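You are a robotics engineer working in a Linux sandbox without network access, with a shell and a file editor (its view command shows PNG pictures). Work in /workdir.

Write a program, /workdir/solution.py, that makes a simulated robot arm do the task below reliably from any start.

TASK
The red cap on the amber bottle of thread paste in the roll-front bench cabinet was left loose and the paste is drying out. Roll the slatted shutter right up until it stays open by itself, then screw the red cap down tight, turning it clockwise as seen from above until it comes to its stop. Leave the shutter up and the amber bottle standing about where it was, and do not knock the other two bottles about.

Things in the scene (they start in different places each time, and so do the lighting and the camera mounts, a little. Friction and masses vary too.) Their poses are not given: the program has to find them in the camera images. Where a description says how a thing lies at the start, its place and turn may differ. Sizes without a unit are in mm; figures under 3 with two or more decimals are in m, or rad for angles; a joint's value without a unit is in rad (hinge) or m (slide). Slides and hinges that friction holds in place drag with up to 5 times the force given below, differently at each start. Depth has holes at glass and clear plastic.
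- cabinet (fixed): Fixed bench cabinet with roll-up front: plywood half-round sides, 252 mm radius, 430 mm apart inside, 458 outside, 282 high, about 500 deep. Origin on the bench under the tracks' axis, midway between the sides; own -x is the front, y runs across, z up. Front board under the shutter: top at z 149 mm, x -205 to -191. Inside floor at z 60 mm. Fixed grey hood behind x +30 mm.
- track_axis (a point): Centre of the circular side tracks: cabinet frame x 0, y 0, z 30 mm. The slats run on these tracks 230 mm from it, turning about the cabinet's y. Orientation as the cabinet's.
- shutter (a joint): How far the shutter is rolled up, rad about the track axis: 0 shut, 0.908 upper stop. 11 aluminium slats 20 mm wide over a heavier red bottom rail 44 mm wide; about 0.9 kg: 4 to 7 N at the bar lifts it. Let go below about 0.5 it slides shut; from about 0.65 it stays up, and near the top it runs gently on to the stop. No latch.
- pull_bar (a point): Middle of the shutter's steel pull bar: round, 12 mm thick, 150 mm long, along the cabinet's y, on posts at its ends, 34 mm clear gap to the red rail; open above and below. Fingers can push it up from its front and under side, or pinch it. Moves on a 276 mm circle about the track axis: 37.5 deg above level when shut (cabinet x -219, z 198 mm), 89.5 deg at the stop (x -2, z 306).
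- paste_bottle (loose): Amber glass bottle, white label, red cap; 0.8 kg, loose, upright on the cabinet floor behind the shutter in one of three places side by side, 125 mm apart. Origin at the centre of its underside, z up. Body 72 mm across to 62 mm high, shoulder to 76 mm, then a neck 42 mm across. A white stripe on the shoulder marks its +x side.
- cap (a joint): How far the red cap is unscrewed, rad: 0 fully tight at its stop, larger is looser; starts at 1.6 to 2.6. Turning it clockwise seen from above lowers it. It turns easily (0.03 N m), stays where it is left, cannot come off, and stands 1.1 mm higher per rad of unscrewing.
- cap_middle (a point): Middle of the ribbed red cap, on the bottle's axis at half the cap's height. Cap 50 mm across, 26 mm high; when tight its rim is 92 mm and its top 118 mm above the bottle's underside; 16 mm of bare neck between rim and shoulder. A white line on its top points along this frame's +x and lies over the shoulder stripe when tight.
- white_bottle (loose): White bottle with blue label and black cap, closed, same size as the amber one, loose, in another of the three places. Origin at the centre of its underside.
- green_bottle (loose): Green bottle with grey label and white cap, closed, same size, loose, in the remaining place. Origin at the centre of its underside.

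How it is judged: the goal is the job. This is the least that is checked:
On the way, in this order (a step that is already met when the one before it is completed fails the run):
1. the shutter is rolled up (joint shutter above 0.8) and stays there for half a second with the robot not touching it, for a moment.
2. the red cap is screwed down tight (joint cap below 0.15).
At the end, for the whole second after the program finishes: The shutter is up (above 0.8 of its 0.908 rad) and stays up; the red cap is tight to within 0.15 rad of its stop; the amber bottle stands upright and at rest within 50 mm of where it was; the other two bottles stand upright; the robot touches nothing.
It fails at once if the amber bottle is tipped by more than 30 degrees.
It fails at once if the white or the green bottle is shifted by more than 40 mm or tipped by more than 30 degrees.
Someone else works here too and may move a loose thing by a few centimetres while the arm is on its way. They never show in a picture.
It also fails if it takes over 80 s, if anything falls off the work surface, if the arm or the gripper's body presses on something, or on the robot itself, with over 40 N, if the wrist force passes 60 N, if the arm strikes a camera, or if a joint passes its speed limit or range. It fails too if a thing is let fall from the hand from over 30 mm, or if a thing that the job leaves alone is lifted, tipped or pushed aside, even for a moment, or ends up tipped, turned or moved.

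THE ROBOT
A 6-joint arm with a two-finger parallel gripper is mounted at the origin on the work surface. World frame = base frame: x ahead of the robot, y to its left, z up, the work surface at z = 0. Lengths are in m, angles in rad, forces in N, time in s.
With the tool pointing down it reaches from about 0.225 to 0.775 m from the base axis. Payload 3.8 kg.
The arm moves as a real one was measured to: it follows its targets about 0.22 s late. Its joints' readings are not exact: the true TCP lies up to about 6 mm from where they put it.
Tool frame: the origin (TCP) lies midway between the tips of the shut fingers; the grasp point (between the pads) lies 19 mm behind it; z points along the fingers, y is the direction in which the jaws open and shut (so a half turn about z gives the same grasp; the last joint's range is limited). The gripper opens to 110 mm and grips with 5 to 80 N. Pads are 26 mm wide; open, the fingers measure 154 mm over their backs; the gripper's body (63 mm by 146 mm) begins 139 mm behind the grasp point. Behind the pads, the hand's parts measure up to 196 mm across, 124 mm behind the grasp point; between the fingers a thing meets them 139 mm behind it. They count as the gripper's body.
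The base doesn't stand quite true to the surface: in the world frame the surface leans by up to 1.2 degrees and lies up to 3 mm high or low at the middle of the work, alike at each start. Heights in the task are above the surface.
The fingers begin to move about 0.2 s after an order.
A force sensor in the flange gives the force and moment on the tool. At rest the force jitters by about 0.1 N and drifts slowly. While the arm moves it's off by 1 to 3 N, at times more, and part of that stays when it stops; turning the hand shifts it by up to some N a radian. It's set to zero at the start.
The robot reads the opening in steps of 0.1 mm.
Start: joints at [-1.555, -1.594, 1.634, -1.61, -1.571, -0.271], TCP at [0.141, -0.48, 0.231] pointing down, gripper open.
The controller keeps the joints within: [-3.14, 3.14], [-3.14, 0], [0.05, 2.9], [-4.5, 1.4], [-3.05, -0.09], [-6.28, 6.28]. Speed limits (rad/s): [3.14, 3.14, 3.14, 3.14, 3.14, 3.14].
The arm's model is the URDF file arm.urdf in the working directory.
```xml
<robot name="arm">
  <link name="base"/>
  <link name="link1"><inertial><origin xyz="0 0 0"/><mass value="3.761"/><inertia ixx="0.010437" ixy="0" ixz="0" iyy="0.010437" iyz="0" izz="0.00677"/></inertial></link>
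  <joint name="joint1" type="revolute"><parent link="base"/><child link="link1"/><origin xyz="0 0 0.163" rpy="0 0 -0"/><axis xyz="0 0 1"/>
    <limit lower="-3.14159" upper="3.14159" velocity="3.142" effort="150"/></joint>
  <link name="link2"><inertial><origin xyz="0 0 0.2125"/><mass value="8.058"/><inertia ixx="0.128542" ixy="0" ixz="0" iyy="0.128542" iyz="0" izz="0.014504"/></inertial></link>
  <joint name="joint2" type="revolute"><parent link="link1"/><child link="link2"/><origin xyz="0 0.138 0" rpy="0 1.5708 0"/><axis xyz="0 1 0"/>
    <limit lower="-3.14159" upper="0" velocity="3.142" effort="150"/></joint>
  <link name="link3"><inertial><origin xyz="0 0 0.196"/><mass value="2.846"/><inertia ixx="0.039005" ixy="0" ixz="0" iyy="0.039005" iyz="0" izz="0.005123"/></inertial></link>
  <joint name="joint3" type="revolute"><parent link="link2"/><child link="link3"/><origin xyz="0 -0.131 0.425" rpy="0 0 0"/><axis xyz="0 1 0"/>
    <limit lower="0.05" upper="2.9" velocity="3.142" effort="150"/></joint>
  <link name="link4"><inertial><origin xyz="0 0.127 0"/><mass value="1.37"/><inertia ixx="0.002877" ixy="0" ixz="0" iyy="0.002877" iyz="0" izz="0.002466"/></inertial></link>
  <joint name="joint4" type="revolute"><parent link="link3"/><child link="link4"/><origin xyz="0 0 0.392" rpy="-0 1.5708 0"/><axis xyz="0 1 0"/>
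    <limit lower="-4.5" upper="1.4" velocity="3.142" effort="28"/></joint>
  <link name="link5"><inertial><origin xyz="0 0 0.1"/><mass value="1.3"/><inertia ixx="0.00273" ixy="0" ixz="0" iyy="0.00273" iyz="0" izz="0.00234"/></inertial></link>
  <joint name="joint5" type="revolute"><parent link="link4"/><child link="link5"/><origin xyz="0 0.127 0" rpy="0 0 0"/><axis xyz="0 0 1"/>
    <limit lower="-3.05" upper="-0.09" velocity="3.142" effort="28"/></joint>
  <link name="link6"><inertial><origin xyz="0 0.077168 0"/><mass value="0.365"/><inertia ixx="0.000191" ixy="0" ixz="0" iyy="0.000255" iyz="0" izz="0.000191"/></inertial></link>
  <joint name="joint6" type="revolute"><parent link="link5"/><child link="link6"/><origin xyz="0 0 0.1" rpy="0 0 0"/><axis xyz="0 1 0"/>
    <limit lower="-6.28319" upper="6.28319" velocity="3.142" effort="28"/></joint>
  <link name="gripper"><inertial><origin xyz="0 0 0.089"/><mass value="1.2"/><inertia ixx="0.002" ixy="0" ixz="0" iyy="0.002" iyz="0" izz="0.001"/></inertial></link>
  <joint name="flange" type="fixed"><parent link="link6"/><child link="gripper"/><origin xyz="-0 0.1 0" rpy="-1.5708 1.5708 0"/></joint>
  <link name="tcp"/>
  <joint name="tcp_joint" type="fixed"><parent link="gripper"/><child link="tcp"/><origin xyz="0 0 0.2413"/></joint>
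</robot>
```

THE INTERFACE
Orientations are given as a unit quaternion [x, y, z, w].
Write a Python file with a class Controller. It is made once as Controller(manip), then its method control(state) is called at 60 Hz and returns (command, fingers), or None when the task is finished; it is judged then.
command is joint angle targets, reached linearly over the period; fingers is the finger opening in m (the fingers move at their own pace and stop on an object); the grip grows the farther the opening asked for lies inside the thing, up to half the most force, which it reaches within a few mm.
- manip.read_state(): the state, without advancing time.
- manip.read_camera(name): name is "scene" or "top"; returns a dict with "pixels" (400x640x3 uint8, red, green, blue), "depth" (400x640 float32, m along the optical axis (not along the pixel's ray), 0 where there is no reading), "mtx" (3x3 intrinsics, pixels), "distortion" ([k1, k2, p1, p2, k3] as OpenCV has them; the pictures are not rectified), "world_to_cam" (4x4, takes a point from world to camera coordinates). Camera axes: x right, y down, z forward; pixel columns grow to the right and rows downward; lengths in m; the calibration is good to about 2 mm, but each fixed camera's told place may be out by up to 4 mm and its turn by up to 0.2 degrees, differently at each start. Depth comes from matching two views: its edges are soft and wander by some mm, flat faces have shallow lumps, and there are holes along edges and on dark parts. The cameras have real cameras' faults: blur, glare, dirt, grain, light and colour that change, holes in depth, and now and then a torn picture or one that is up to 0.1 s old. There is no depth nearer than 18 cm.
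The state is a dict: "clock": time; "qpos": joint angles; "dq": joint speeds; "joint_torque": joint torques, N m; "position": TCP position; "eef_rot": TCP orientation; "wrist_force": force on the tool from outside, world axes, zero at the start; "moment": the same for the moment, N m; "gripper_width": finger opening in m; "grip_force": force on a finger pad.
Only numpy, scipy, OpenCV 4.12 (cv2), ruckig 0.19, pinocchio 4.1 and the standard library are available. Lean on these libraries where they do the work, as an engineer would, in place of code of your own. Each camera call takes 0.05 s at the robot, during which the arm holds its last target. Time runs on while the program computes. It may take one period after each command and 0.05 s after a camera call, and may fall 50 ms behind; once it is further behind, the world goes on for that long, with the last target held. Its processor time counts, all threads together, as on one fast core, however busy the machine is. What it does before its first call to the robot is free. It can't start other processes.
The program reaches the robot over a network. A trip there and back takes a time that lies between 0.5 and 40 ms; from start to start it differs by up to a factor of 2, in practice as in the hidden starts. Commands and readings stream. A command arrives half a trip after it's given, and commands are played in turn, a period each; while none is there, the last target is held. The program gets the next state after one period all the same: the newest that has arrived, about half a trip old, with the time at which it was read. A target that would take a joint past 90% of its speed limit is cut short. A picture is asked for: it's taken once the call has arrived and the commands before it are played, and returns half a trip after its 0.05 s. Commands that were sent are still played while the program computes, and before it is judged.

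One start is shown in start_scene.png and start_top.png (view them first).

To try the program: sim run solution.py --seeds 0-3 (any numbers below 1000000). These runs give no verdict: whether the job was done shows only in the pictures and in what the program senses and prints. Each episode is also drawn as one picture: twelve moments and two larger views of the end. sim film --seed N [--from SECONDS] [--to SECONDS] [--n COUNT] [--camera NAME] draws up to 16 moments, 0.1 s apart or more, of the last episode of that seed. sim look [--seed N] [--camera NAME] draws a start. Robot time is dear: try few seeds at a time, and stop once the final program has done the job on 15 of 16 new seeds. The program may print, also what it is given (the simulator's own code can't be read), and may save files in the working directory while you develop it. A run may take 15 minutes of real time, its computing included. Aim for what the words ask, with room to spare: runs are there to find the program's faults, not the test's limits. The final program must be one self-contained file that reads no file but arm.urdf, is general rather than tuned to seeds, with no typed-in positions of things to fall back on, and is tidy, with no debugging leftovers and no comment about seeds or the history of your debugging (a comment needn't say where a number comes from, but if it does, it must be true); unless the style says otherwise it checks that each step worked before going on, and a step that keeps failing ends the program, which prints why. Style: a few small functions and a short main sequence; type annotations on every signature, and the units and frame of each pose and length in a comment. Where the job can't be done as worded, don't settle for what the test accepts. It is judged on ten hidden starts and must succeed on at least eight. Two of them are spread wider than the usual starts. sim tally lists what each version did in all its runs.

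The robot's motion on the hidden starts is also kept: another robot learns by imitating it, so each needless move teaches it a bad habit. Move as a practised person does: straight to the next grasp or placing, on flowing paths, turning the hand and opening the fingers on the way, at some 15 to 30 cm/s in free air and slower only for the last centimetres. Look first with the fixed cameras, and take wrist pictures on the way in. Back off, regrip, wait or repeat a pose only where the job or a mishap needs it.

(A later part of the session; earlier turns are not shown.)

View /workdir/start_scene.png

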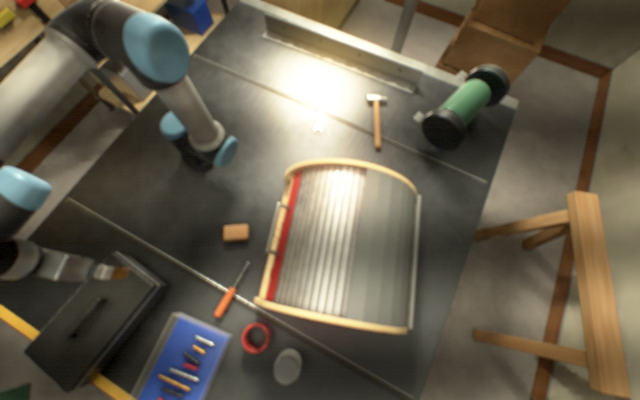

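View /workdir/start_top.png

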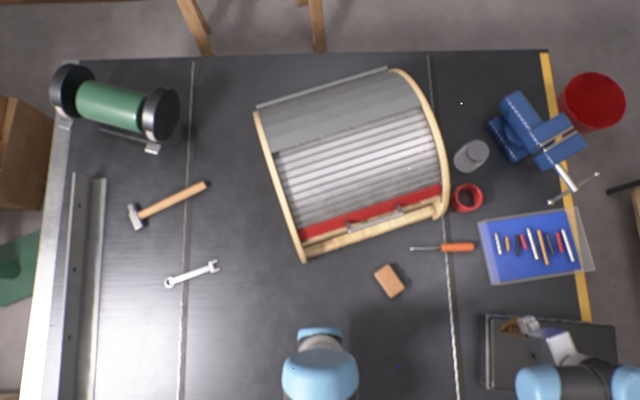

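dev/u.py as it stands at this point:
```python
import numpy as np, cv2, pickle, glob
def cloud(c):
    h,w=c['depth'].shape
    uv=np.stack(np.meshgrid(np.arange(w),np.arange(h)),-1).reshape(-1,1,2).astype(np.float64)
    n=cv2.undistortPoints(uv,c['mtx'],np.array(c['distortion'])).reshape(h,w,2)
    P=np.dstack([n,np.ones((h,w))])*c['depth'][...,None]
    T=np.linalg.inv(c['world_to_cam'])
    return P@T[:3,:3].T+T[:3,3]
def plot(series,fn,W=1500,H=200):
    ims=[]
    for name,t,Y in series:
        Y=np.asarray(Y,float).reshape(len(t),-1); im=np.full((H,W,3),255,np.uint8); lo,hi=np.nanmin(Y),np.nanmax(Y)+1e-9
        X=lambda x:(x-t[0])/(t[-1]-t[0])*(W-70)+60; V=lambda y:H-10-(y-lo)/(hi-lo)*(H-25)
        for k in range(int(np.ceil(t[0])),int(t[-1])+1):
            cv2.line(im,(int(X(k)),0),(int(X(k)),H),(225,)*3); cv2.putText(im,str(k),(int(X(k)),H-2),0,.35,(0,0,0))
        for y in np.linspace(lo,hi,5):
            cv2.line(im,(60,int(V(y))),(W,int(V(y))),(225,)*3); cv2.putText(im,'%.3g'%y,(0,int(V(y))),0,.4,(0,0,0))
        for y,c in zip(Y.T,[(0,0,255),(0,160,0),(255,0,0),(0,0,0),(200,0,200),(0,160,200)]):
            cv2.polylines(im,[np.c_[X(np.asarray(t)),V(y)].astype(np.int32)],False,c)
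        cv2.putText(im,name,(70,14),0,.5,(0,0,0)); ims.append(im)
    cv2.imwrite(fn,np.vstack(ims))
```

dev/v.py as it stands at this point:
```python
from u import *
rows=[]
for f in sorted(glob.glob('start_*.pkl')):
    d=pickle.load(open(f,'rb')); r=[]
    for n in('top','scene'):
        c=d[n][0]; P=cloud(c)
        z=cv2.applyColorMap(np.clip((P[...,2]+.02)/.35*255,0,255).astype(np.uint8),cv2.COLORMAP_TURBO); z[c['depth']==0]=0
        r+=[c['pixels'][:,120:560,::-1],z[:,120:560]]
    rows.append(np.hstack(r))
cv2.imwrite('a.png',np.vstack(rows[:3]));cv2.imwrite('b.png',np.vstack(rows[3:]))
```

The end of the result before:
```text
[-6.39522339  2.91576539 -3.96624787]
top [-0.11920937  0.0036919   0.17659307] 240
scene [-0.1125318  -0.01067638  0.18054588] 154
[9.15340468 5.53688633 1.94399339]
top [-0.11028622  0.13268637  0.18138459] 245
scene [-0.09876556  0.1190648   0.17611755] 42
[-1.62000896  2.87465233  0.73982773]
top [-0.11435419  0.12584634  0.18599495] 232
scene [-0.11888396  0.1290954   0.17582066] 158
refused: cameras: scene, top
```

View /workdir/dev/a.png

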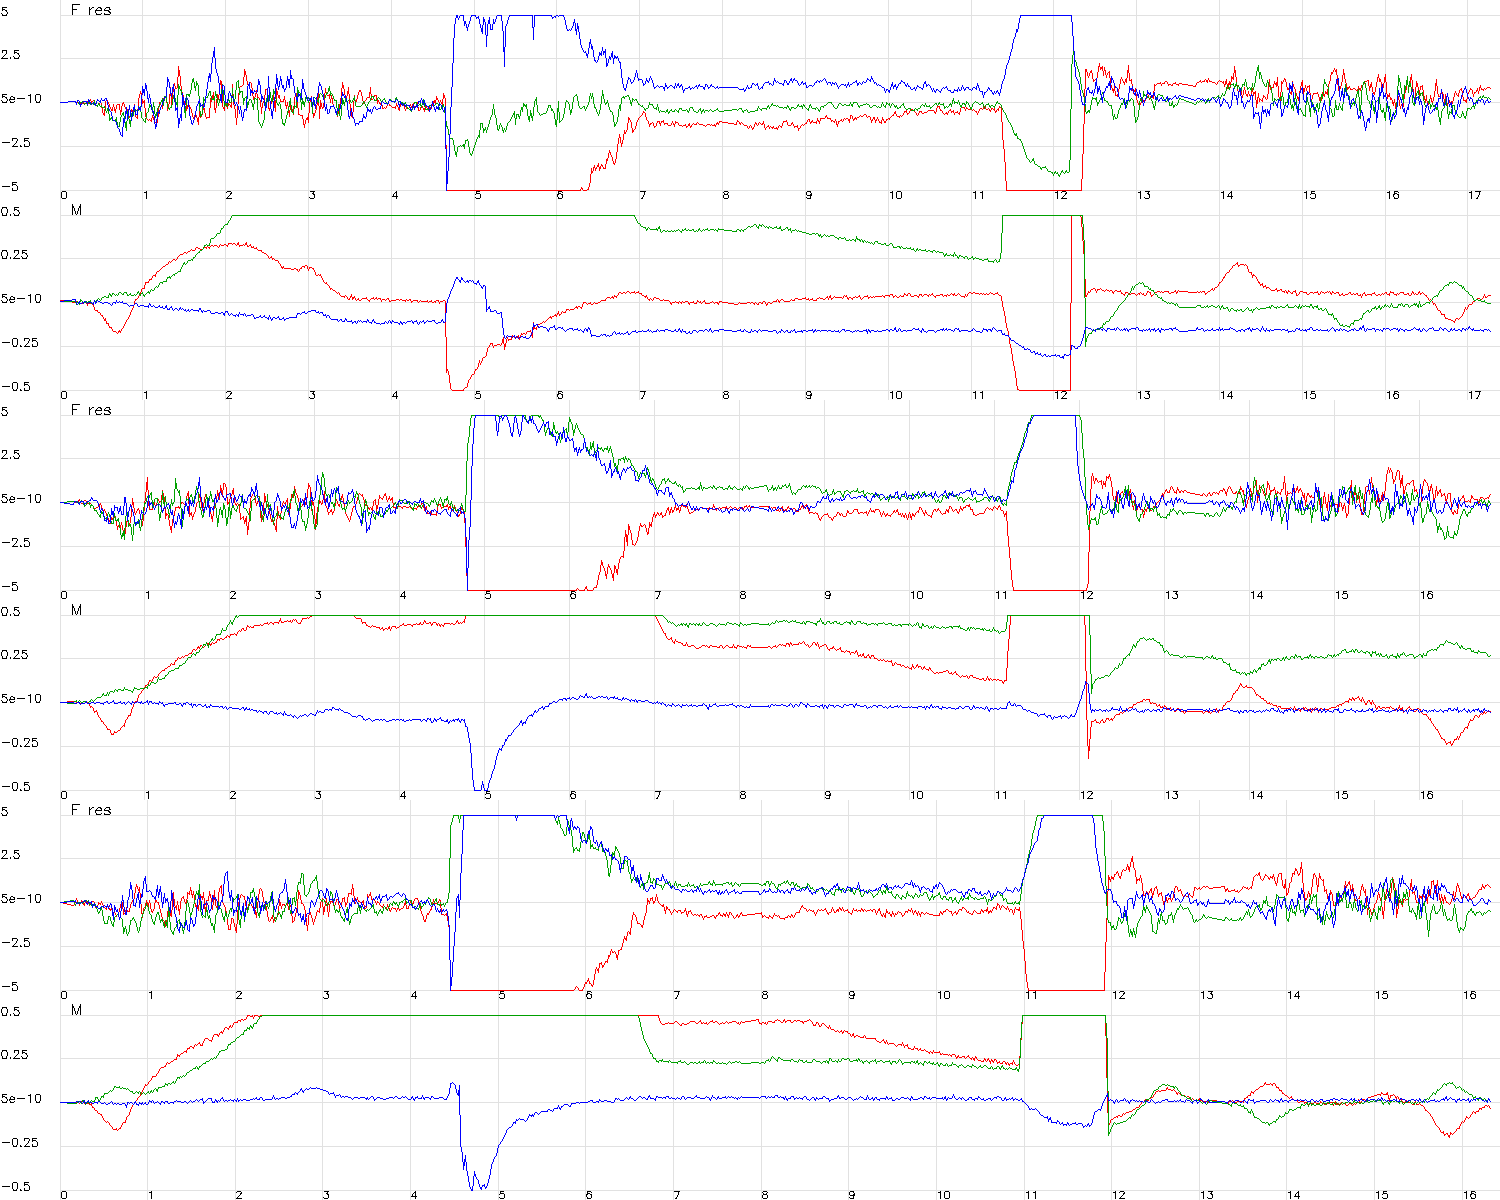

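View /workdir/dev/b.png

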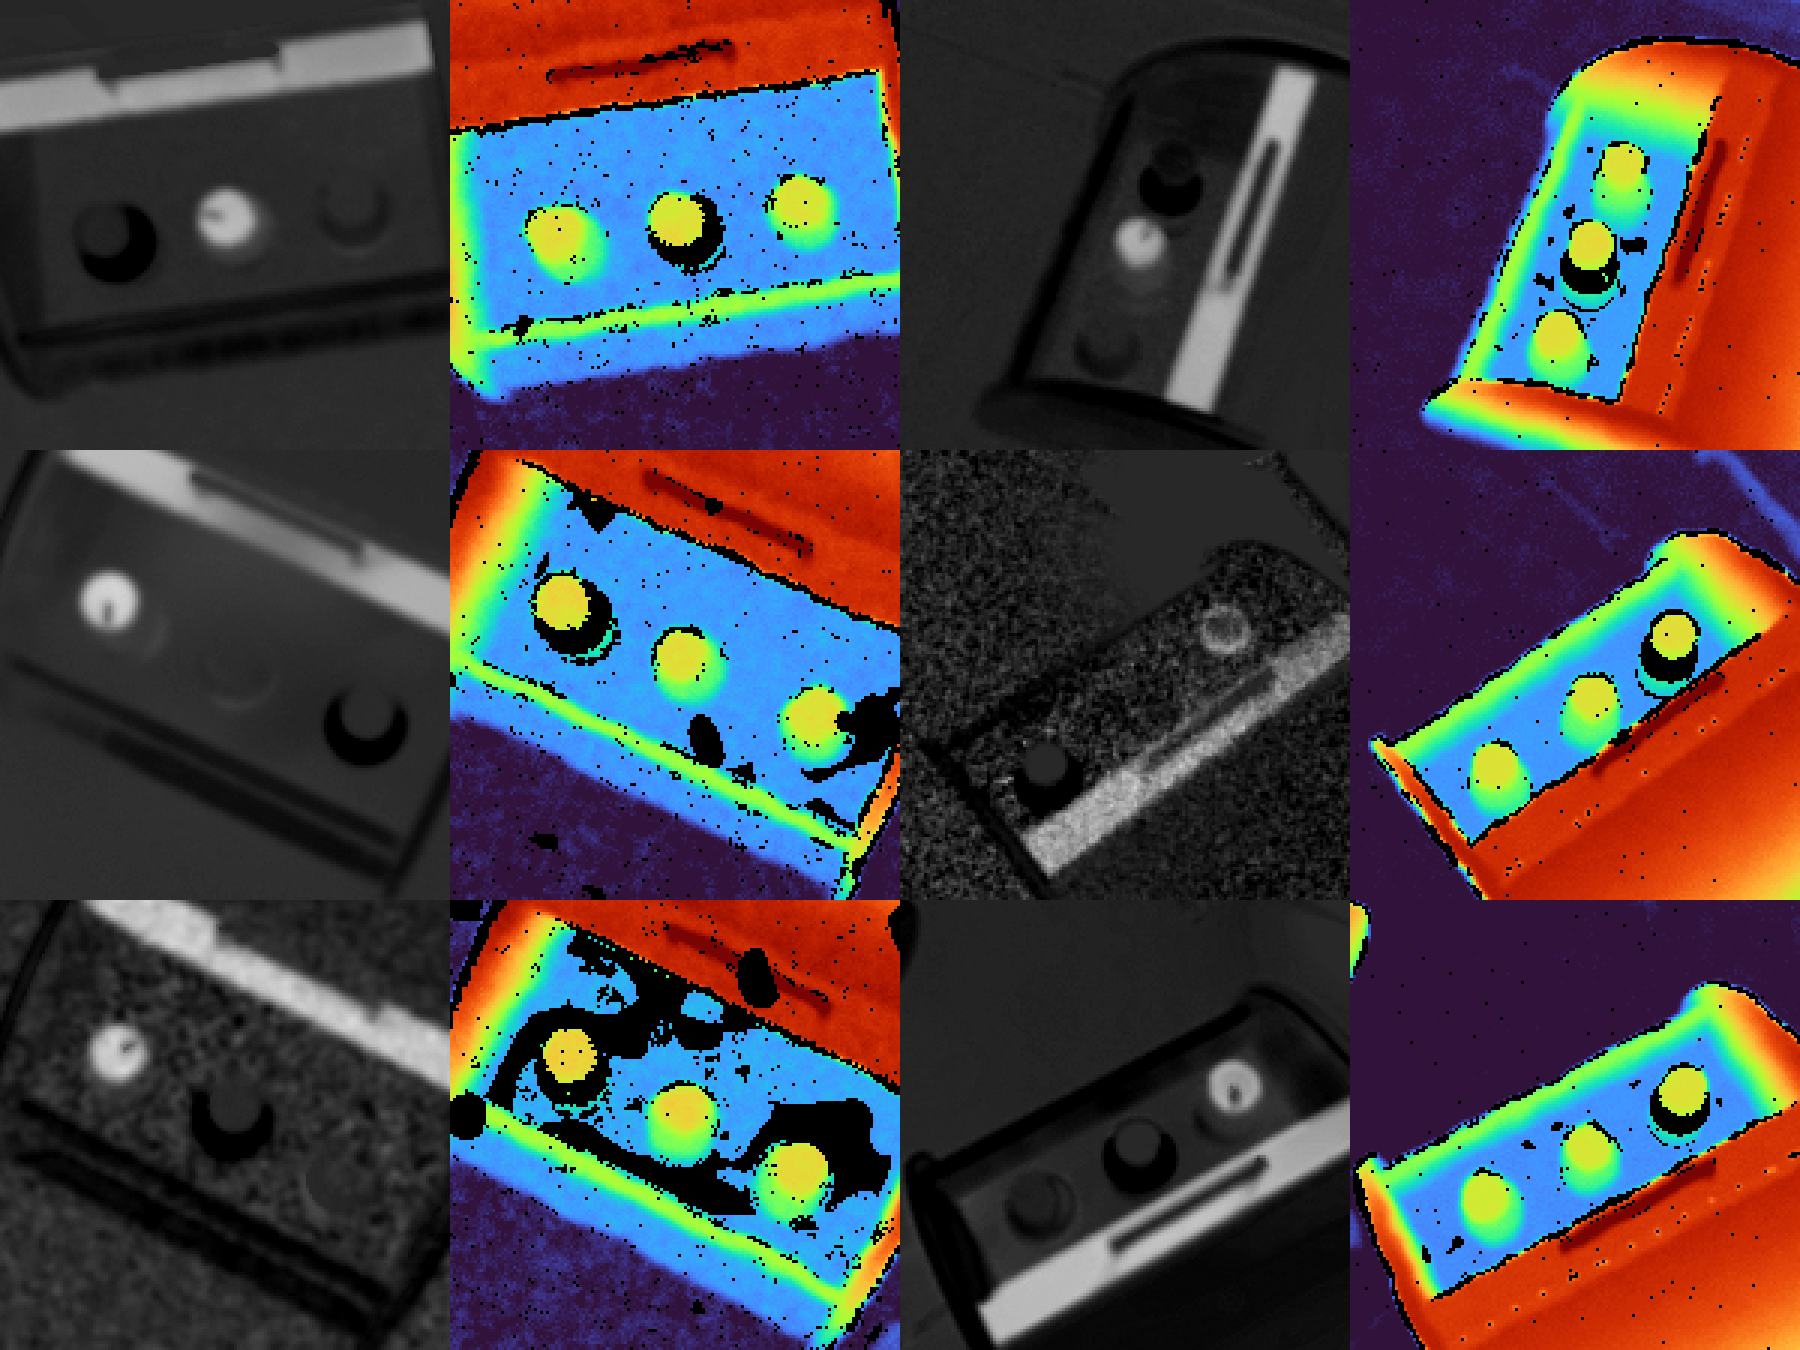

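```bash
cd /workdir; cat > solution.py <<'E'
"""Roll up the cabinet's shutter, then screw down the red cap of the bottle behind it.

Units are m, rad, s, N and N m. Frames:
  world    the robot's base frame.
  cabinet  origin on the bench under the track axis, -x to the front, z up.
A hand pose is [x, y, z, yaw, tilt]: the TCP in the world frame; the heading about world z, with
the jaws opening level and across it; and how far the fingers lean from straight down towards it.
A cabinet pose is [x, y, z, yaw]: the cabinet frame in the world frame.
"""
from dataclasses import dataclass
from typing import Any, Callable, Generator, Optional

import cv2
import numpy as np
import pinocchio as pin
from scipy.interpolate import BPoly
from scipy.ndimage import uniform_filter1d
from scipy.optimize import least_squares
from scipy.spatial.transform import Rotation

Array = np.ndarray
Steps = Generator[None, None, Any]  # yields once per control period
Leg = tuple[Array, float]           # hand pose to pass through, and the speed (m/s) towards it

DT = 1 / 60
CAMERAS = ("scene", "top")
TRIES = 3

# The cabinet and the cap: lengths in m, cabinet frame; radii about the track axis.
AXIS_Z = 0.030
SLAT_RADIUS, HOOD_RADIUS, HOOD_X = 0.234, 0.251, 0.030
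BAR_RADIUS, BAR_THICKNESS = 0.276, 0.012
BAR_SHUT, SHUTTER_STOP = np.radians(37.5), 0.908  # rad: bar above level when shut; its travel
CAP_TOP_Z, CAP_WIDTH = 0.180, 0.050

# The hand: lengths in m.
PAD_WIDTH, WRIST_TO_TCP = 0.026, 0.341
PUSH_OPENING, CAP_OPENING, CAP_GRIP = 0.030, 0.080, 0.044
HOVER_Z, GRASP_Z, CLEAR_Z = 0.202, 0.159, 0.260   # TCP heights, cabinet frame
PRESS = 15.0                                      # N down on the cap, so that the bottle can't spin


class Failure(Exception):
    """A step could not be done; the message says why."""


# ---------------------------------------------------------------- seeing

@dataclass
class View:
    """One picture, with a 3D point for each pixel."""
    points: Array   # H x W x 3, m, world frame; NaN where there is no depth
    redness: Array  # H x W, about 0 for grey, wood and amber, 100 or more for red


def to_world(points: Array, cabinet: Array) -> Array:
    """Points (m) from the cabinet frame to the world frame."""
    return points @ pin.rpy.rpyToMatrix(0.0, 0.0, cabinet[3]).T + cabinet[:3]


def to_cabinet(points: Array, cabinet: Array) -> Array:
    """Points (m) from the world frame to the cabinet frame."""
    return (points - cabinet[:3]) @ pin.rpy.rpyToMatrix(0.0, 0.0, cabinet[3])


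def unproject(picture: dict, rows: slice, columns: slice) -> View:
    """The view in the given rows and columns of a camera's picture."""
    v, u = np.mgrid[rows, columns]
    rays = cv2.undistortPoints(np.dstack([u, v]).reshape(-1, 1, 2).astype(np.float32),
                               picture["mtx"], np.asarray(picture["distortion"]))
    depth = picture["depth"][rows, columns]
    points = np.dstack([rays.reshape(*u.shape, 2), np.ones(u.shape)])
    points *= np.where(depth > 0, depth, np.nan)[..., None]
    to_camera = picture["world_to_cam"]
    return View((points - to_camera[:3, 3]) @ to_camera[:3, :3],
                picture["pixels"][rows, columns] @ np.array([1.0, -2.0, 1.0]))


def blobs(mask: Array, size: int) -> list[Array]:
    """Masks of the patches in `mask` that are at least `size` pixels thick, the largest first."""
    solid = cv2.morphologyEx(mask.astype(np.uint8), cv2.MORPH_CLOSE, np.ones((3, 3)))
    solid = cv2.morphologyEx(solid, cv2.MORPH_OPEN, cv2.getStructuringElement(cv2.MORPH_ELLIPSE, (size, size)))
    _, labels, stats, _ = cv2.connectedComponentsWithStats(solid)
    return [labels == 1 + i for i in np.argsort(-stats[1:, cv2.CC_STAT_AREA])]


def find_cabinet(picture: dict) -> Optional[Array]:
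    """The cabinet pose, from fitting the round top of the shut cabinet; None if it fits badly."""
    height, width = picture["depth"].shape
    cloud = unproject(picture, slice(0, height, 3), slice(0, width, 3)).points
    high = (cloud[..., 2] > 0.18) & (cloud[..., 2] < 0.31)
    patches = blobs(high, 11)
    if not patches:
        return None
    points = cloud[patches[0] & high]

    def off_surface(pose: Array) -> Array:
        x, _, z = to_cabinet(points[::3], pose).T
        radius = np.interp(x - HOOD_X, [-0.005, 0.005], [SLAT_RADIUS, HOOD_RADIUS])
        return np.hypot(x, z - AXIS_Z) - radius

    # The round top leaves the place along its axis free: that comes from its two ends.
    middle = points.mean(axis=0)
    fit = least_squares(lambda p: off_surface(np.array([p[0], middle[1], p[1], p[2]])),
                        [middle[0], 0.0, 0.0], loss="soft_l1", f_scale=0.003)
    pose = np.array([fit.x[0], middle[1], fit.x[1], fit.x[2]])
    ends = np.percentile(to_cabinet(points, pose)[:, 1], [2, 98])
    pose[:3] = to_world(np.array([0.0, ends.mean(), 0.0]), pose)
    fits = np.median(np.abs(fit.fun)) < 0.004 and 0.41 < ends[1] - ends[0] < 0.47
    return pose if fits else None


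def cabinet_view(picture: dict, cabinet: Array) -> View:
    """The part of a picture that shows the cabinet's front half, its points in the cabinet frame."""
    box = np.stack(np.meshgrid([-0.21, 0.04], [-0.22, 0.22], [0.15, 0.28]), axis=-1).reshape(-1, 3)
    to_camera = picture["world_to_cam"]
    seen = (to_world(box, cabinet) @ to_camera[:3, :3].T + to_camera[:3, 3]) @ picture["mtx"].T
    pixels = np.clip(seen[:, :2] / seen[:, 2:], 0, picture["depth"].shape[::-1]).astype(int)
    (left, top), (right, bottom) = pixels.min(axis=0), pixels.max(axis=0)
    view = unproject(picture, slice(top, bottom), slice(left, right))
    return View(to_cabinet(view.points, cabinet), view.redness)


def find_caps(view: View) -> list[tuple[Array, float]]:
    """Each cap in full sight: the middle of its top ([x, y], m, cabinet frame) and its redness."""
    x, y, z = np.moveaxis(view.points, -1, 0)
    level = (np.abs(z - CAP_TOP_Z) < 0.014) & (x > -0.19) & (x < 0.0) & (np.abs(y) < 0.208)
    caps = []
    for patch in blobs(level, 7):
        outline = cv2.convexHull(view.points[patch & level][:, :2].astype(np.float32) * 1000)  # mm
        shape = cv2.moments(outline)
        span = 2 * cv2.minEnclosingCircle(outline)[1]
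        if span < 1300 * CAP_WIDTH and np.sqrt(4 * shape["m00"] / np.pi) > max(850 * CAP_WIDTH, 0.85 * span):
            middle = np.array([shape["m10"], shape["m01"]]) / shape["m00"] / 1000
            caps.append((middle, float(view.redness[patch].mean())))
    return caps


def find_red_cap(view: View, last: Optional[Array]) -> Optional[Array]:
    """The red cap ([x, y], m, cabinet frame), known by its colour or by where it `last` was."""
    caps = sorted(find_caps(view), key=lambda cap: -cap[1])
    if caps and (caps[0][1] > 45 or (len(caps) == 3 and caps[0][1] > caps[1][1] + 10)):
        return caps[0][0]
    return next((at for at, _ in caps if last is not None and np.linalg.norm(at - last) < 0.055), None)


def shutter_angle(view: View) -> Optional[float]:
    """How far the shutter is rolled up (rad), from its red rail; None if that isn't in sight."""
    x, y, z = np.moveaxis(view.points, -1, 0)
    rail = (np.abs(np.hypot(x, z - AXIS_Z) - SLAT_RADIUS) < 0.012) & (np.abs(y) < 0.2) & (view.redness > 35)
    if rail.sum() < 60:
        return None
    return float(np.median(np.arctan2(z[rail] - AXIS_Z, -x[rail])) - BAR_SHUT)


# ---------------------------------------------------------------- moving

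class Robot:
    """The arm's targets, its bias-free force reading, and the ways to move it."""

    def __init__(self, manip: Any) -> None:
        self.model = pin.buildModelFromUrdf("arm.urdf")
        self.data = self.model.createData()
        self.tcp = self.model.getFrameId("tcp")
        self.manip = manip
        self.state = manip.read_state()
        self.joints = np.array(self.state["qpos"])
        self.opening = self.state["gripper_width"]  # m, finger target
        self.start_turn = self.turn()
        self.pose = self.measured_pose(0.0)         # hand pose target
        self.bias = np.zeros(3)                     # N, tool frame: the force sensor's own offset
        self.zero = np.zeros(3)                     # N, world frame
        self.force = np.zeros(3)                    # N, world frame, smoothed
        self.torque = 0.0                           # N m about world z, smoothed
        self.history: list[tuple[Array, Array]] = []

    def turn(self) -> Array:
        """The measured rotation from the tool frame to the world frame."""
        return Rotation.from_quat(self.state["eef_rot"]).as_matrix()

    def measured_pose(self, near_yaw: float) -> Array:
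        """The measured hand pose, with its yaw within half a turn of `near_yaw` (rad)."""
        turn = self.turn()
        yaw = near_yaw + wrap(np.arctan2(-turn[0, 1], turn[1, 1]) - near_yaw)
        return np.r_[self.state["position"], yaw, np.arcsin(-turn[2, 0])]

    def sense(self, state: dict) -> None:
        """Take in a new state."""
        self.state = state
        turned = self.turn() - self.start_turn
        self.history.append((turned, state["wrist_force"]))
        self.force += 0.4 * (state["wrist_force"] - turned @ self.bias - self.zero - self.force)
        self.torque += 0.3 * (state["moment"][2] - self.torque)

    def learn_bias(self) -> None:
        """Fit the force offset that turns with the hand; the hand must have touched nothing so far."""
        turned, forces = zip(*self.history)
        self.bias = np.linalg.lstsq(np.vstack(turned), np.concatenate(forces), rcond=0.05)[0]
        self.force = np.zeros(3)

    def tare(self) -> None:
        """Take the present force as zero."""
        self.zero, self.force = self.zero + self.force, np.zeros(3)

    def command(self) -> tuple[Array, float]:
        """Joint targets for the target pose, by Newton steps from the last ones, and the opening."""
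        goal = pin.SE3(pin.rpy.rpyToMatrix(0.0, np.pi - self.pose[4], self.pose[3]), self.pose[:3].copy())
        for _ in range(3):
            jacobian = pin.computeFrameJacobian(self.model, self.data, self.joints, self.tcp)
            pin.framesForwardKinematics(self.model, self.data, self.joints)
            error = pin.log6(self.data.oMf[self.tcp].actInv(goal)).vector
            self.joints = self.joints + np.linalg.solve(jacobian, error)
        return self.joints, float(self.opening)

    def follow(self, poses: Array, limit: float) -> Steps:
        """Play hand poses, one a period. Stops and returns False if the force passes `limit` (N)."""
        for pose in poses:
            if np.linalg.norm(self.force) > limit:
                self.pose = self.measured_pose(self.pose[3])
                return False
            self.pose = pose.copy()
            yield
        return True

    def move(self, legs: list[Leg], limit: float = 25.0) -> Steps:
        """Flow through the legs where nothing should be in the way."""
        if not (yield from self.follow(blend(self.pose, legs), limit)):
            raise Failure("the hand met something on its way")

    def wait(self, seconds: float) -> Steps:
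        """Hold the targets."""
        for _ in range(round(seconds / DT)):
            yield


def wrap(angle: float, period: float = 2 * np.pi) -> float:
    """The angle (rad) brought within half a period of zero."""
    return (angle + period / 2) % period - period / 2


def blend(start: Array, legs: list[Leg]) -> Array:
    """Hand poses, one a period, from rest at `start` through the legs to rest, corners rounded."""
    poses = np.array([start] + [pose for pose, _ in legs])
    steps = np.diff(poses, axis=0)
    lengths = np.maximum(np.linalg.norm(steps[:, :3], axis=1), 0.12 * np.abs(steps[:, 3]))
    times = np.r_[0.0, np.cumsum(lengths / [speed for _, speed in legs] + 1e-6)]
    ticks = np.arange(-12 * DT, times[-1] + 13 * DT, DT)
    path = np.column_stack([np.interp(ticks, times, column) for column in poses.T])
    for _ in range(2):
        path = uniform_filter1d(path, 13, axis=0, mode="nearest")
    return path


def curve(controls: list[Array], speed: float, end_speed: float) -> list[Leg]:
    """Legs along the Bezier curve with these hand poses as control points; speeds in m/s."""
    share = np.linspace(0, 1, 30)[1:]
    poses = BPoly(np.array(controls)[:, None, :], [0, 1])(share)
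    return list(zip(poses, np.interp(share, [0.8, 1.0], [speed, end_speed])))


# ---------------------------------------------------------------- the job

class Job:
    """The steps of the job, and what has been seen so far."""

    def __init__(self, robot: Robot) -> None:
        self.robot = robot
        self.seen_by: dict[str, Array] = {}  # cabinet pose as each camera has it, errors included
        self.cabinet = np.zeros(4)           # cabinet pose, the cameras' mean
        self.eye = np.zeros(3)               # m, world frame: the scene camera
        self.cap: Optional[Array] = None     # [x, y], m, cabinet frame
        self.shutter: Optional[float] = None  # rad, as last seen

    def hand(self, x: float, y: float, z: float, yaw: float, tilt: float = 0.0) -> Array:
        """The hand pose with the TCP at x, y, z (m, cabinet frame); yaw (rad) is in the world frame."""
        return np.r_[to_world(np.array([x, y, z]), self.cabinet), yaw, tilt]

    def locate_cabinet(self) -> None:
        """Find the shut cabinet with both cameras."""
        for name in CAMERAS:
            for _ in range(TRIES):
                picture = self.robot.manip.read_camera(name)
                if name == "scene":
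                    self.eye = np.linalg.inv(picture["world_to_cam"])[:3, 3]
                if (pose := find_cabinet(picture)) is not None:
                    self.seen_by[name] = pose
                    break
        if not self.seen_by:
            raise Failure("neither camera shows the cabinet")
        self.cabinet = np.mean(list(self.seen_by.values()), axis=0)

    def look(self) -> bool:
        """Update the shutter's angle and the red cap's place; True if the cap was in sight."""
        self.shutter = None
        for name in CAMERAS:
            view = cabinet_view(self.robot.manip.read_camera(name), self.seen_by.get(name, self.cabinet))
            if self.shutter is None:
                self.shutter = shutter_angle(view)
            if (cap := find_red_cap(view, self.cap)) is not None:
                self.cap = cap
                return True
        return False

    def behind_bar(self, angle: float) -> Array:
        """The hand pose whose fingers' edges touch the bar from the front at this shutter angle (rad)."""
        reach = np.linalg.norm(to_world(np.array([-0.25, 0.0, 0.0]), self.cabinet)[:2])
        most = np.arcsin(np.clip((reach - 0.23) / WRIST_TO_TCP, 0.2, 0.5))  # keeps the wrist off the base
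        tilt = np.interp(angle, [0.0, 0.8], [most, 0.0])
        # The fingers slide up along the bar as they go, so that friction helps to lift it.
        overlap = np.interp(angle, [0.0, 0.8], [0.030, 0.016])
        along, ahead = np.array([np.sin(tilt), -np.cos(tilt)]), np.array([np.cos(tilt), np.sin(tilt)])
        bar = BAR_RADIUS * np.array([-np.cos(BAR_SHUT + angle), np.sin(BAR_SHUT + angle)])
        x, z = bar + overlap * along - (PAD_WIDTH + BAR_THICKNESS) / 2 * ahead
        return self.hand(x, 0.0, z + AXIS_Z, self.cabinet[3], tilt)

    def raise_shutter(self) -> Steps:
        """Swing over to the pull bar and push it along its arc until it meets the stop."""
        robot = self.robot
        robot.opening = PUSH_OPENING
        touch = self.behind_bar(0.0)
        front = to_world(np.array([-1.0, 0.0, 0.0]), self.cabinet) - self.cabinet[:3]
        ready = touch + np.r_[0.016 * front + [0, 0, -0.006], 0, 0]
        above = ready + np.r_[0.07 * front + [0, 0, 0.19], 0, 0]
        swing = (2 * robot.pose + above) / 3
        swing[:2] *= np.linalg.norm(robot.pose[:2]) / np.linalg.norm(swing[:2])
        swing[2], swing[4] = above[2], 0.0
        legs = curve([robot.pose, swing, above, ready], 0.28, 0.14)
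        legs += [(self.behind_bar(a), np.interp(a, [0.02, 0.15], [0.05, 0.13])) for a in np.linspace(0.0, 0.87, 30)]
        path = blend(robot.pose, legs)
        arrival = np.argmin(np.linalg.norm(path - ready, axis=1))
        if not (yield from robot.follow(path[:arrival], 30.0)):
            raise Failure("the hand met something on its way to the bar")
        robot.learn_bias()
        if not (yield from robot.follow(path[arrival:], 45.0)):
            raise Failure("the shutter is jammed")
        self.look()
        robot.tare()
        if (yield from robot.follow(blend(robot.pose, [(self.behind_bar(SHUTTER_STOP + 0.07), 0.018)]), 5.0)):
            raise Failure("the shutter's stop was not felt")

    def over_cap(self, z: float) -> Array:
        """The hand pose over the cap at height z (m, cabinet frame), the scene camera looking between the fingers."""
        x, y, _ = self.eye - to_world(np.r_[self.cap, z], self.cabinet)
        return self.hand(*self.cap, z, self.cabinet[3] + wrap(np.arctan2(y, x) - self.cabinet[3], np.pi))

    def reach_cap(self) -> Steps:
        """Leave the bar for a place just over the red cap."""
        robot = self.robot
        robot.opening = CAP_OPENING
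        if self.cap is None:
            yield from robot.move([(self.hand(-0.125, 0.0, 0.285, self.cabinet[3]), 0.22)], 35.0)
            if not any(self.look() for _ in range(TRIES)):
                raise Failure("the red cap is not in sight")
        away = self.hand(min(self.cap[0], -0.11), self.cap[1] / 3, 0.29, robot.pose[3])
        yield from robot.move(curve([robot.pose, away, self.over_cap(0.27), self.over_cap(HOVER_Z)], 0.22, 0.12), 35.0)

    def grasp_cap(self) -> Steps:
        """Look again, go down round the cap and grip it; True if it is in the hand."""
        robot = self.robot
        if not any(self.look() for _ in range(TRIES)):
            return False
        robot.tare()
        if not (yield from robot.follow(blend(robot.pose, [(self.over_cap(HOVER_Z - 0.005), 0.1), (self.over_cap(GRASP_Z), 0.06)]), 6.0)):
            return False
        yield from robot.wait(0.3)
        robot.tare()
        for opening in np.linspace(CAP_OPENING, CAP_GRIP, 40):
            robot.opening = opening
            yield from self.comply(0.0, 0.0)
        for _ in range(30):
            yield from self.comply(0.0, 0.0)
        return abs(robot.state["gripper_width"] - CAP_WIDTH) < 0.005

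    def comply(self, press: float, spin: float) -> Steps:
        """One period of giving way to sideways force, pressing down (N) and turning clockwise (rad/s)."""
        robot = self.robot
        robot.pose[:3] += np.array([0.0004, 0.0004, 0.0002]) * (robot.force - [0, 0, press]) * DT
        robot.pose[3] -= spin * DT
        yield

    def screw_cap(self) -> Steps:
        """Turn the gripped cap clockwise to its stop; True if the stop was felt."""
        robot = self.robot
        for _ in range(60):
            yield from self.comply(PRESS, 0.0)
        start = robot.pose[3]
        while start - robot.pose[3] < 3.2:
            yield from self.comply(PRESS, 0.7)
        for _ in range(30):
            yield from self.comply(0, 0.0)
        return True

    def let_go(self, z: float) -> Steps:
        """Open the fingers and lift the TCP to height z (m, cabinet frame)."""
        robot = self.robot
        robot.opening = CAP_OPENING
        yield from robot.wait(0.4)
        up = robot.pose.copy()
        up[2] = self.cabinet[2] + z
        yield from robot.move([(up, 0.15)])

    def run(self) -> Steps:
        """The whole job."""
        self.locate_cabinet()
        yield from self.raise_shutter()
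        yield from self.reach_cap()
        if (yield from self.grasp_cap()):
            yield from self.screw_cap()
        yield from self.let_go(CLEAR_Z)
        self.look()


class Controller:
    """Plays the job, one step each control period."""

    def __init__(self, manip: Any) -> None:
        self.robot = Robot(manip)
        self.steps = Job(self.robot).run()

    def control(self, state: dict) -> Optional[tuple[Array, float]]:
        self.robot.sense(state)
        try:
            next(self.steps)
        except StopIteration:
            return None
        except Failure as failure:
            print(f"Stopped: {failure}.")
            return None
        return self.robot.command()
E
cat > dev/tail.py <<'E'


import pickle as _pk, time as _tm
_C=Controller
class _M:
    def __init__(s,m): s.m=m; s.pics=[]; s.t=0
    def read_state(s): return s.m.read_state()
    def read_camera(s,n):
        c=s.m.read_camera(n); s.pics.append((s.t,n,c)); return c
_look=Job.look
def _l(s,*a,**k):
    r=_look(s,*a,**k); print('look %.2f'%s.robot.state['clock'],r,None if s.cap is None else (s.cap*1000).round(1),s.shutter and round(s.shutter,3)); return r
Job.look=_l
class Controller(_C):
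    def __init__(s,m):
        s.m=_M(m); _C.__init__(s,s.m); s.log=[]; s.job=s.steps.gi_frame.f_locals['self']; s.tag=None; s.tags=[]
    def control(s,st):
        s.m.t=st['clock']; r=_C.control(s,st); rb=s.robot
        g=s.steps.gi_yieldfrom; tag=g.__name__ if g else ''
        if tag!=s.tag: s.tag=tag; s.tags.append('%s@%.1f'%(tag,st['clock']))
        s.log.append((st,rb.pose.copy(),rb.opening,tag,rb.force.copy(),rb.torque))
        if r is None:
            j=s.job; print(' '.join(s.tags)); print({k:v.round(4) for k,v in j.seen_by.items()})
            _pk.dump(dict(log=s.log,pics=s.m.pics,cab=j.cabinet,seen=j.seen_by),open('/workdir/dev/runs/r_%.3f_%.3f.pkl'%tuple(j.cabinet[:2]),'wb'))
        return r
E
cat > dev/go.sh <<'E'
cd /workdir; mkdir -p dev/runs dev/old; mv dev/runs/* dev/old/ 2>/dev/null; cat solution.py dev/tail.py > dev/logged.py; sim run dev/logged.py --seeds "$@"
E
cd dev; cat > v5.py <<'E'
from u import *
import sys,time; sys.path.insert(0,'..'); from solution import *
np.set_printoptions(precision=4,suppress=True)
for f in sorted(glob.glob('start_*.pkl')):
    d=pickle.load(open(f,'rb'))
    for n in CAMERAS:
        t=time.time();print(n,[find_cabinet(c) for c in d[n][:2]],time.time()-t)
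for f in sorted(glob.glob('e_*.pkl')):
    d=pickle.load(open(f,'rb')); cab={n:find_cabinet(c) for n,c in d['pics'][0][2].items()}
    for tag,st,cs in d['pics'][1:]:
      for n,c in cs.items():
        t=time.time();v=cabinet_view(c,cab[n]); print(tag,n,[((a*1000).round(1),round(r)) for a,r in find_caps(v)],shutter_angle(v),round(time.time()-t,3))
E
python3 v5.py
```

```text
scene [array([ 0.6663, -0.031 , -0.0036, -0.1666]), array([ 0.6661, -0.0305, -0.0037, -0.1645])] 0.039377689361572266
top [array([ 0.6676, -0.0312,  0.0002, -0.1683]), array([ 0.6674, -0.0322,  0.0002, -0.1675])] 0.024140357971191406
scene [array([ 0.6287,  0.0404, -0.0021, -0.4638]), array([ 0.6283,  0.0397, -0.0022, -0.4639])] 0.025056123733520508
top [array([ 0.6365,  0.0421, -0.001 , -0.4597]), array([ 0.6362,  0.0427, -0.0008, -0.4602])] 0.0213470458984375
scene [array([ 0.617 ,  0.15  , -0.0002,  0.1047]), array([ 0.6172,  0.1501, -0.0002,  0.1075])] 0.023175477981567383
top [array([ 0.6108,  0.1674, -0.001 ,  0.1101]), array([ 0.6119,  0.1666, -0.0012,  0.108 ])] 0.014894962310791016
scene [array([ 0.6504, -0.1132, -0.0058, -0.5807]), array([ 0.6506, -0.1131, -0.0059, -0.581 ])] 0.017364978790283203
top [array([ 0.6565, -0.1165,  0.0045, -0.5802]), array([ 0.6567, -0.1156,  0.0047, -0.5801])] 0.02200484275817871
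scene [array([ 0.6761,  0.0553, -0.0021, -0.4913]), array([ 0.6761,  0.0561, -0.0018, -0.4924])] 0.024590015411376953
top [array([ 0.6829,  0.056 , -0.0088, -0.4949]), array([ 0.6843,  0.0588, -0.0086, -0.4892])] 0.02621173858642578
scene [array([ 0.5791,  0.1486, -0.    , -0.2236]), array([ 0.5788,  0.1476,  0.0001, -0.2236])] 0.019435882568359375
top [array([ 0.5808,  0.1561, -0.0052, -0.2318]), array([ 0.5821,  0.1573, -0.005 , -0.2293])] 0.028742074966430664
top top [] 0.8293742206483606 0.004
top scene [(array([-113.8, -114.2]), -4)] 0.8491262004094932 0.004
hover top [] 0.8854438348763792 0.003
hover scene [(array([-112.2,    4.6]), 78), (array([-113.8, -115.5]), -4), (array([-112.2,  121. ]), -22)] 0.9183293322261187 0.003
away top [(array([-112.3,  115. ]), -9), (array([-118.7,   -2.8]), 103)] 0.887680999983934 0.004
away scene [(array([-113.6, -113.8]), -5), (array([-114.7,    6. ]), 93)] 0.9191269069220548 0.004
top top [] 0.8239635911876689 0.007
top scene [(array([-105.8, -132.2]), -1)] 0.8570712764947731 0.006
hover top [] 0.8859546661183001 0.006
hover scene [(array([-104.7, -130.9]), -2), (array([-111.6,  134.3]), 37), (array([-106. ,    8.1]), -8)] 0.931252946549553 0.006
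away top [(array([-111.2,  131.2]), 117), (array([-107. , -131.5]), -1)] 0.8889417775614737 0.007
away scene [(array([-104.8, -131.2]), -2), (array([-111.6,  133.9]), 39), (array([-105.3,    9.4]), -11)] 0.9303054820335103 0.005
top top [(array([-117.4,  126.3]), 109)] 0.8254621210201961 0.007
top scene [(array([-111.8, -121.9]), -8)] 0.8520821319628428 0.006
hover top [] 0.8938697434367501 0.006
hover scene [(array([-115.1,  128. ]), 91), (array([-109.3,    4. ]), -6), (array([-111.4, -121.7]), -8)] 0.9318981841913759 0.006
away top [(array([-115.3,  126.6]), 113), (array([-113.3, -120. ]), 1)] 0.8841044803015913 0.007
away scene [(array([-114. ,  126.9]), 83), (array([-112.7, -120.1]), -9)] 0.9313544765411607 0.005
```

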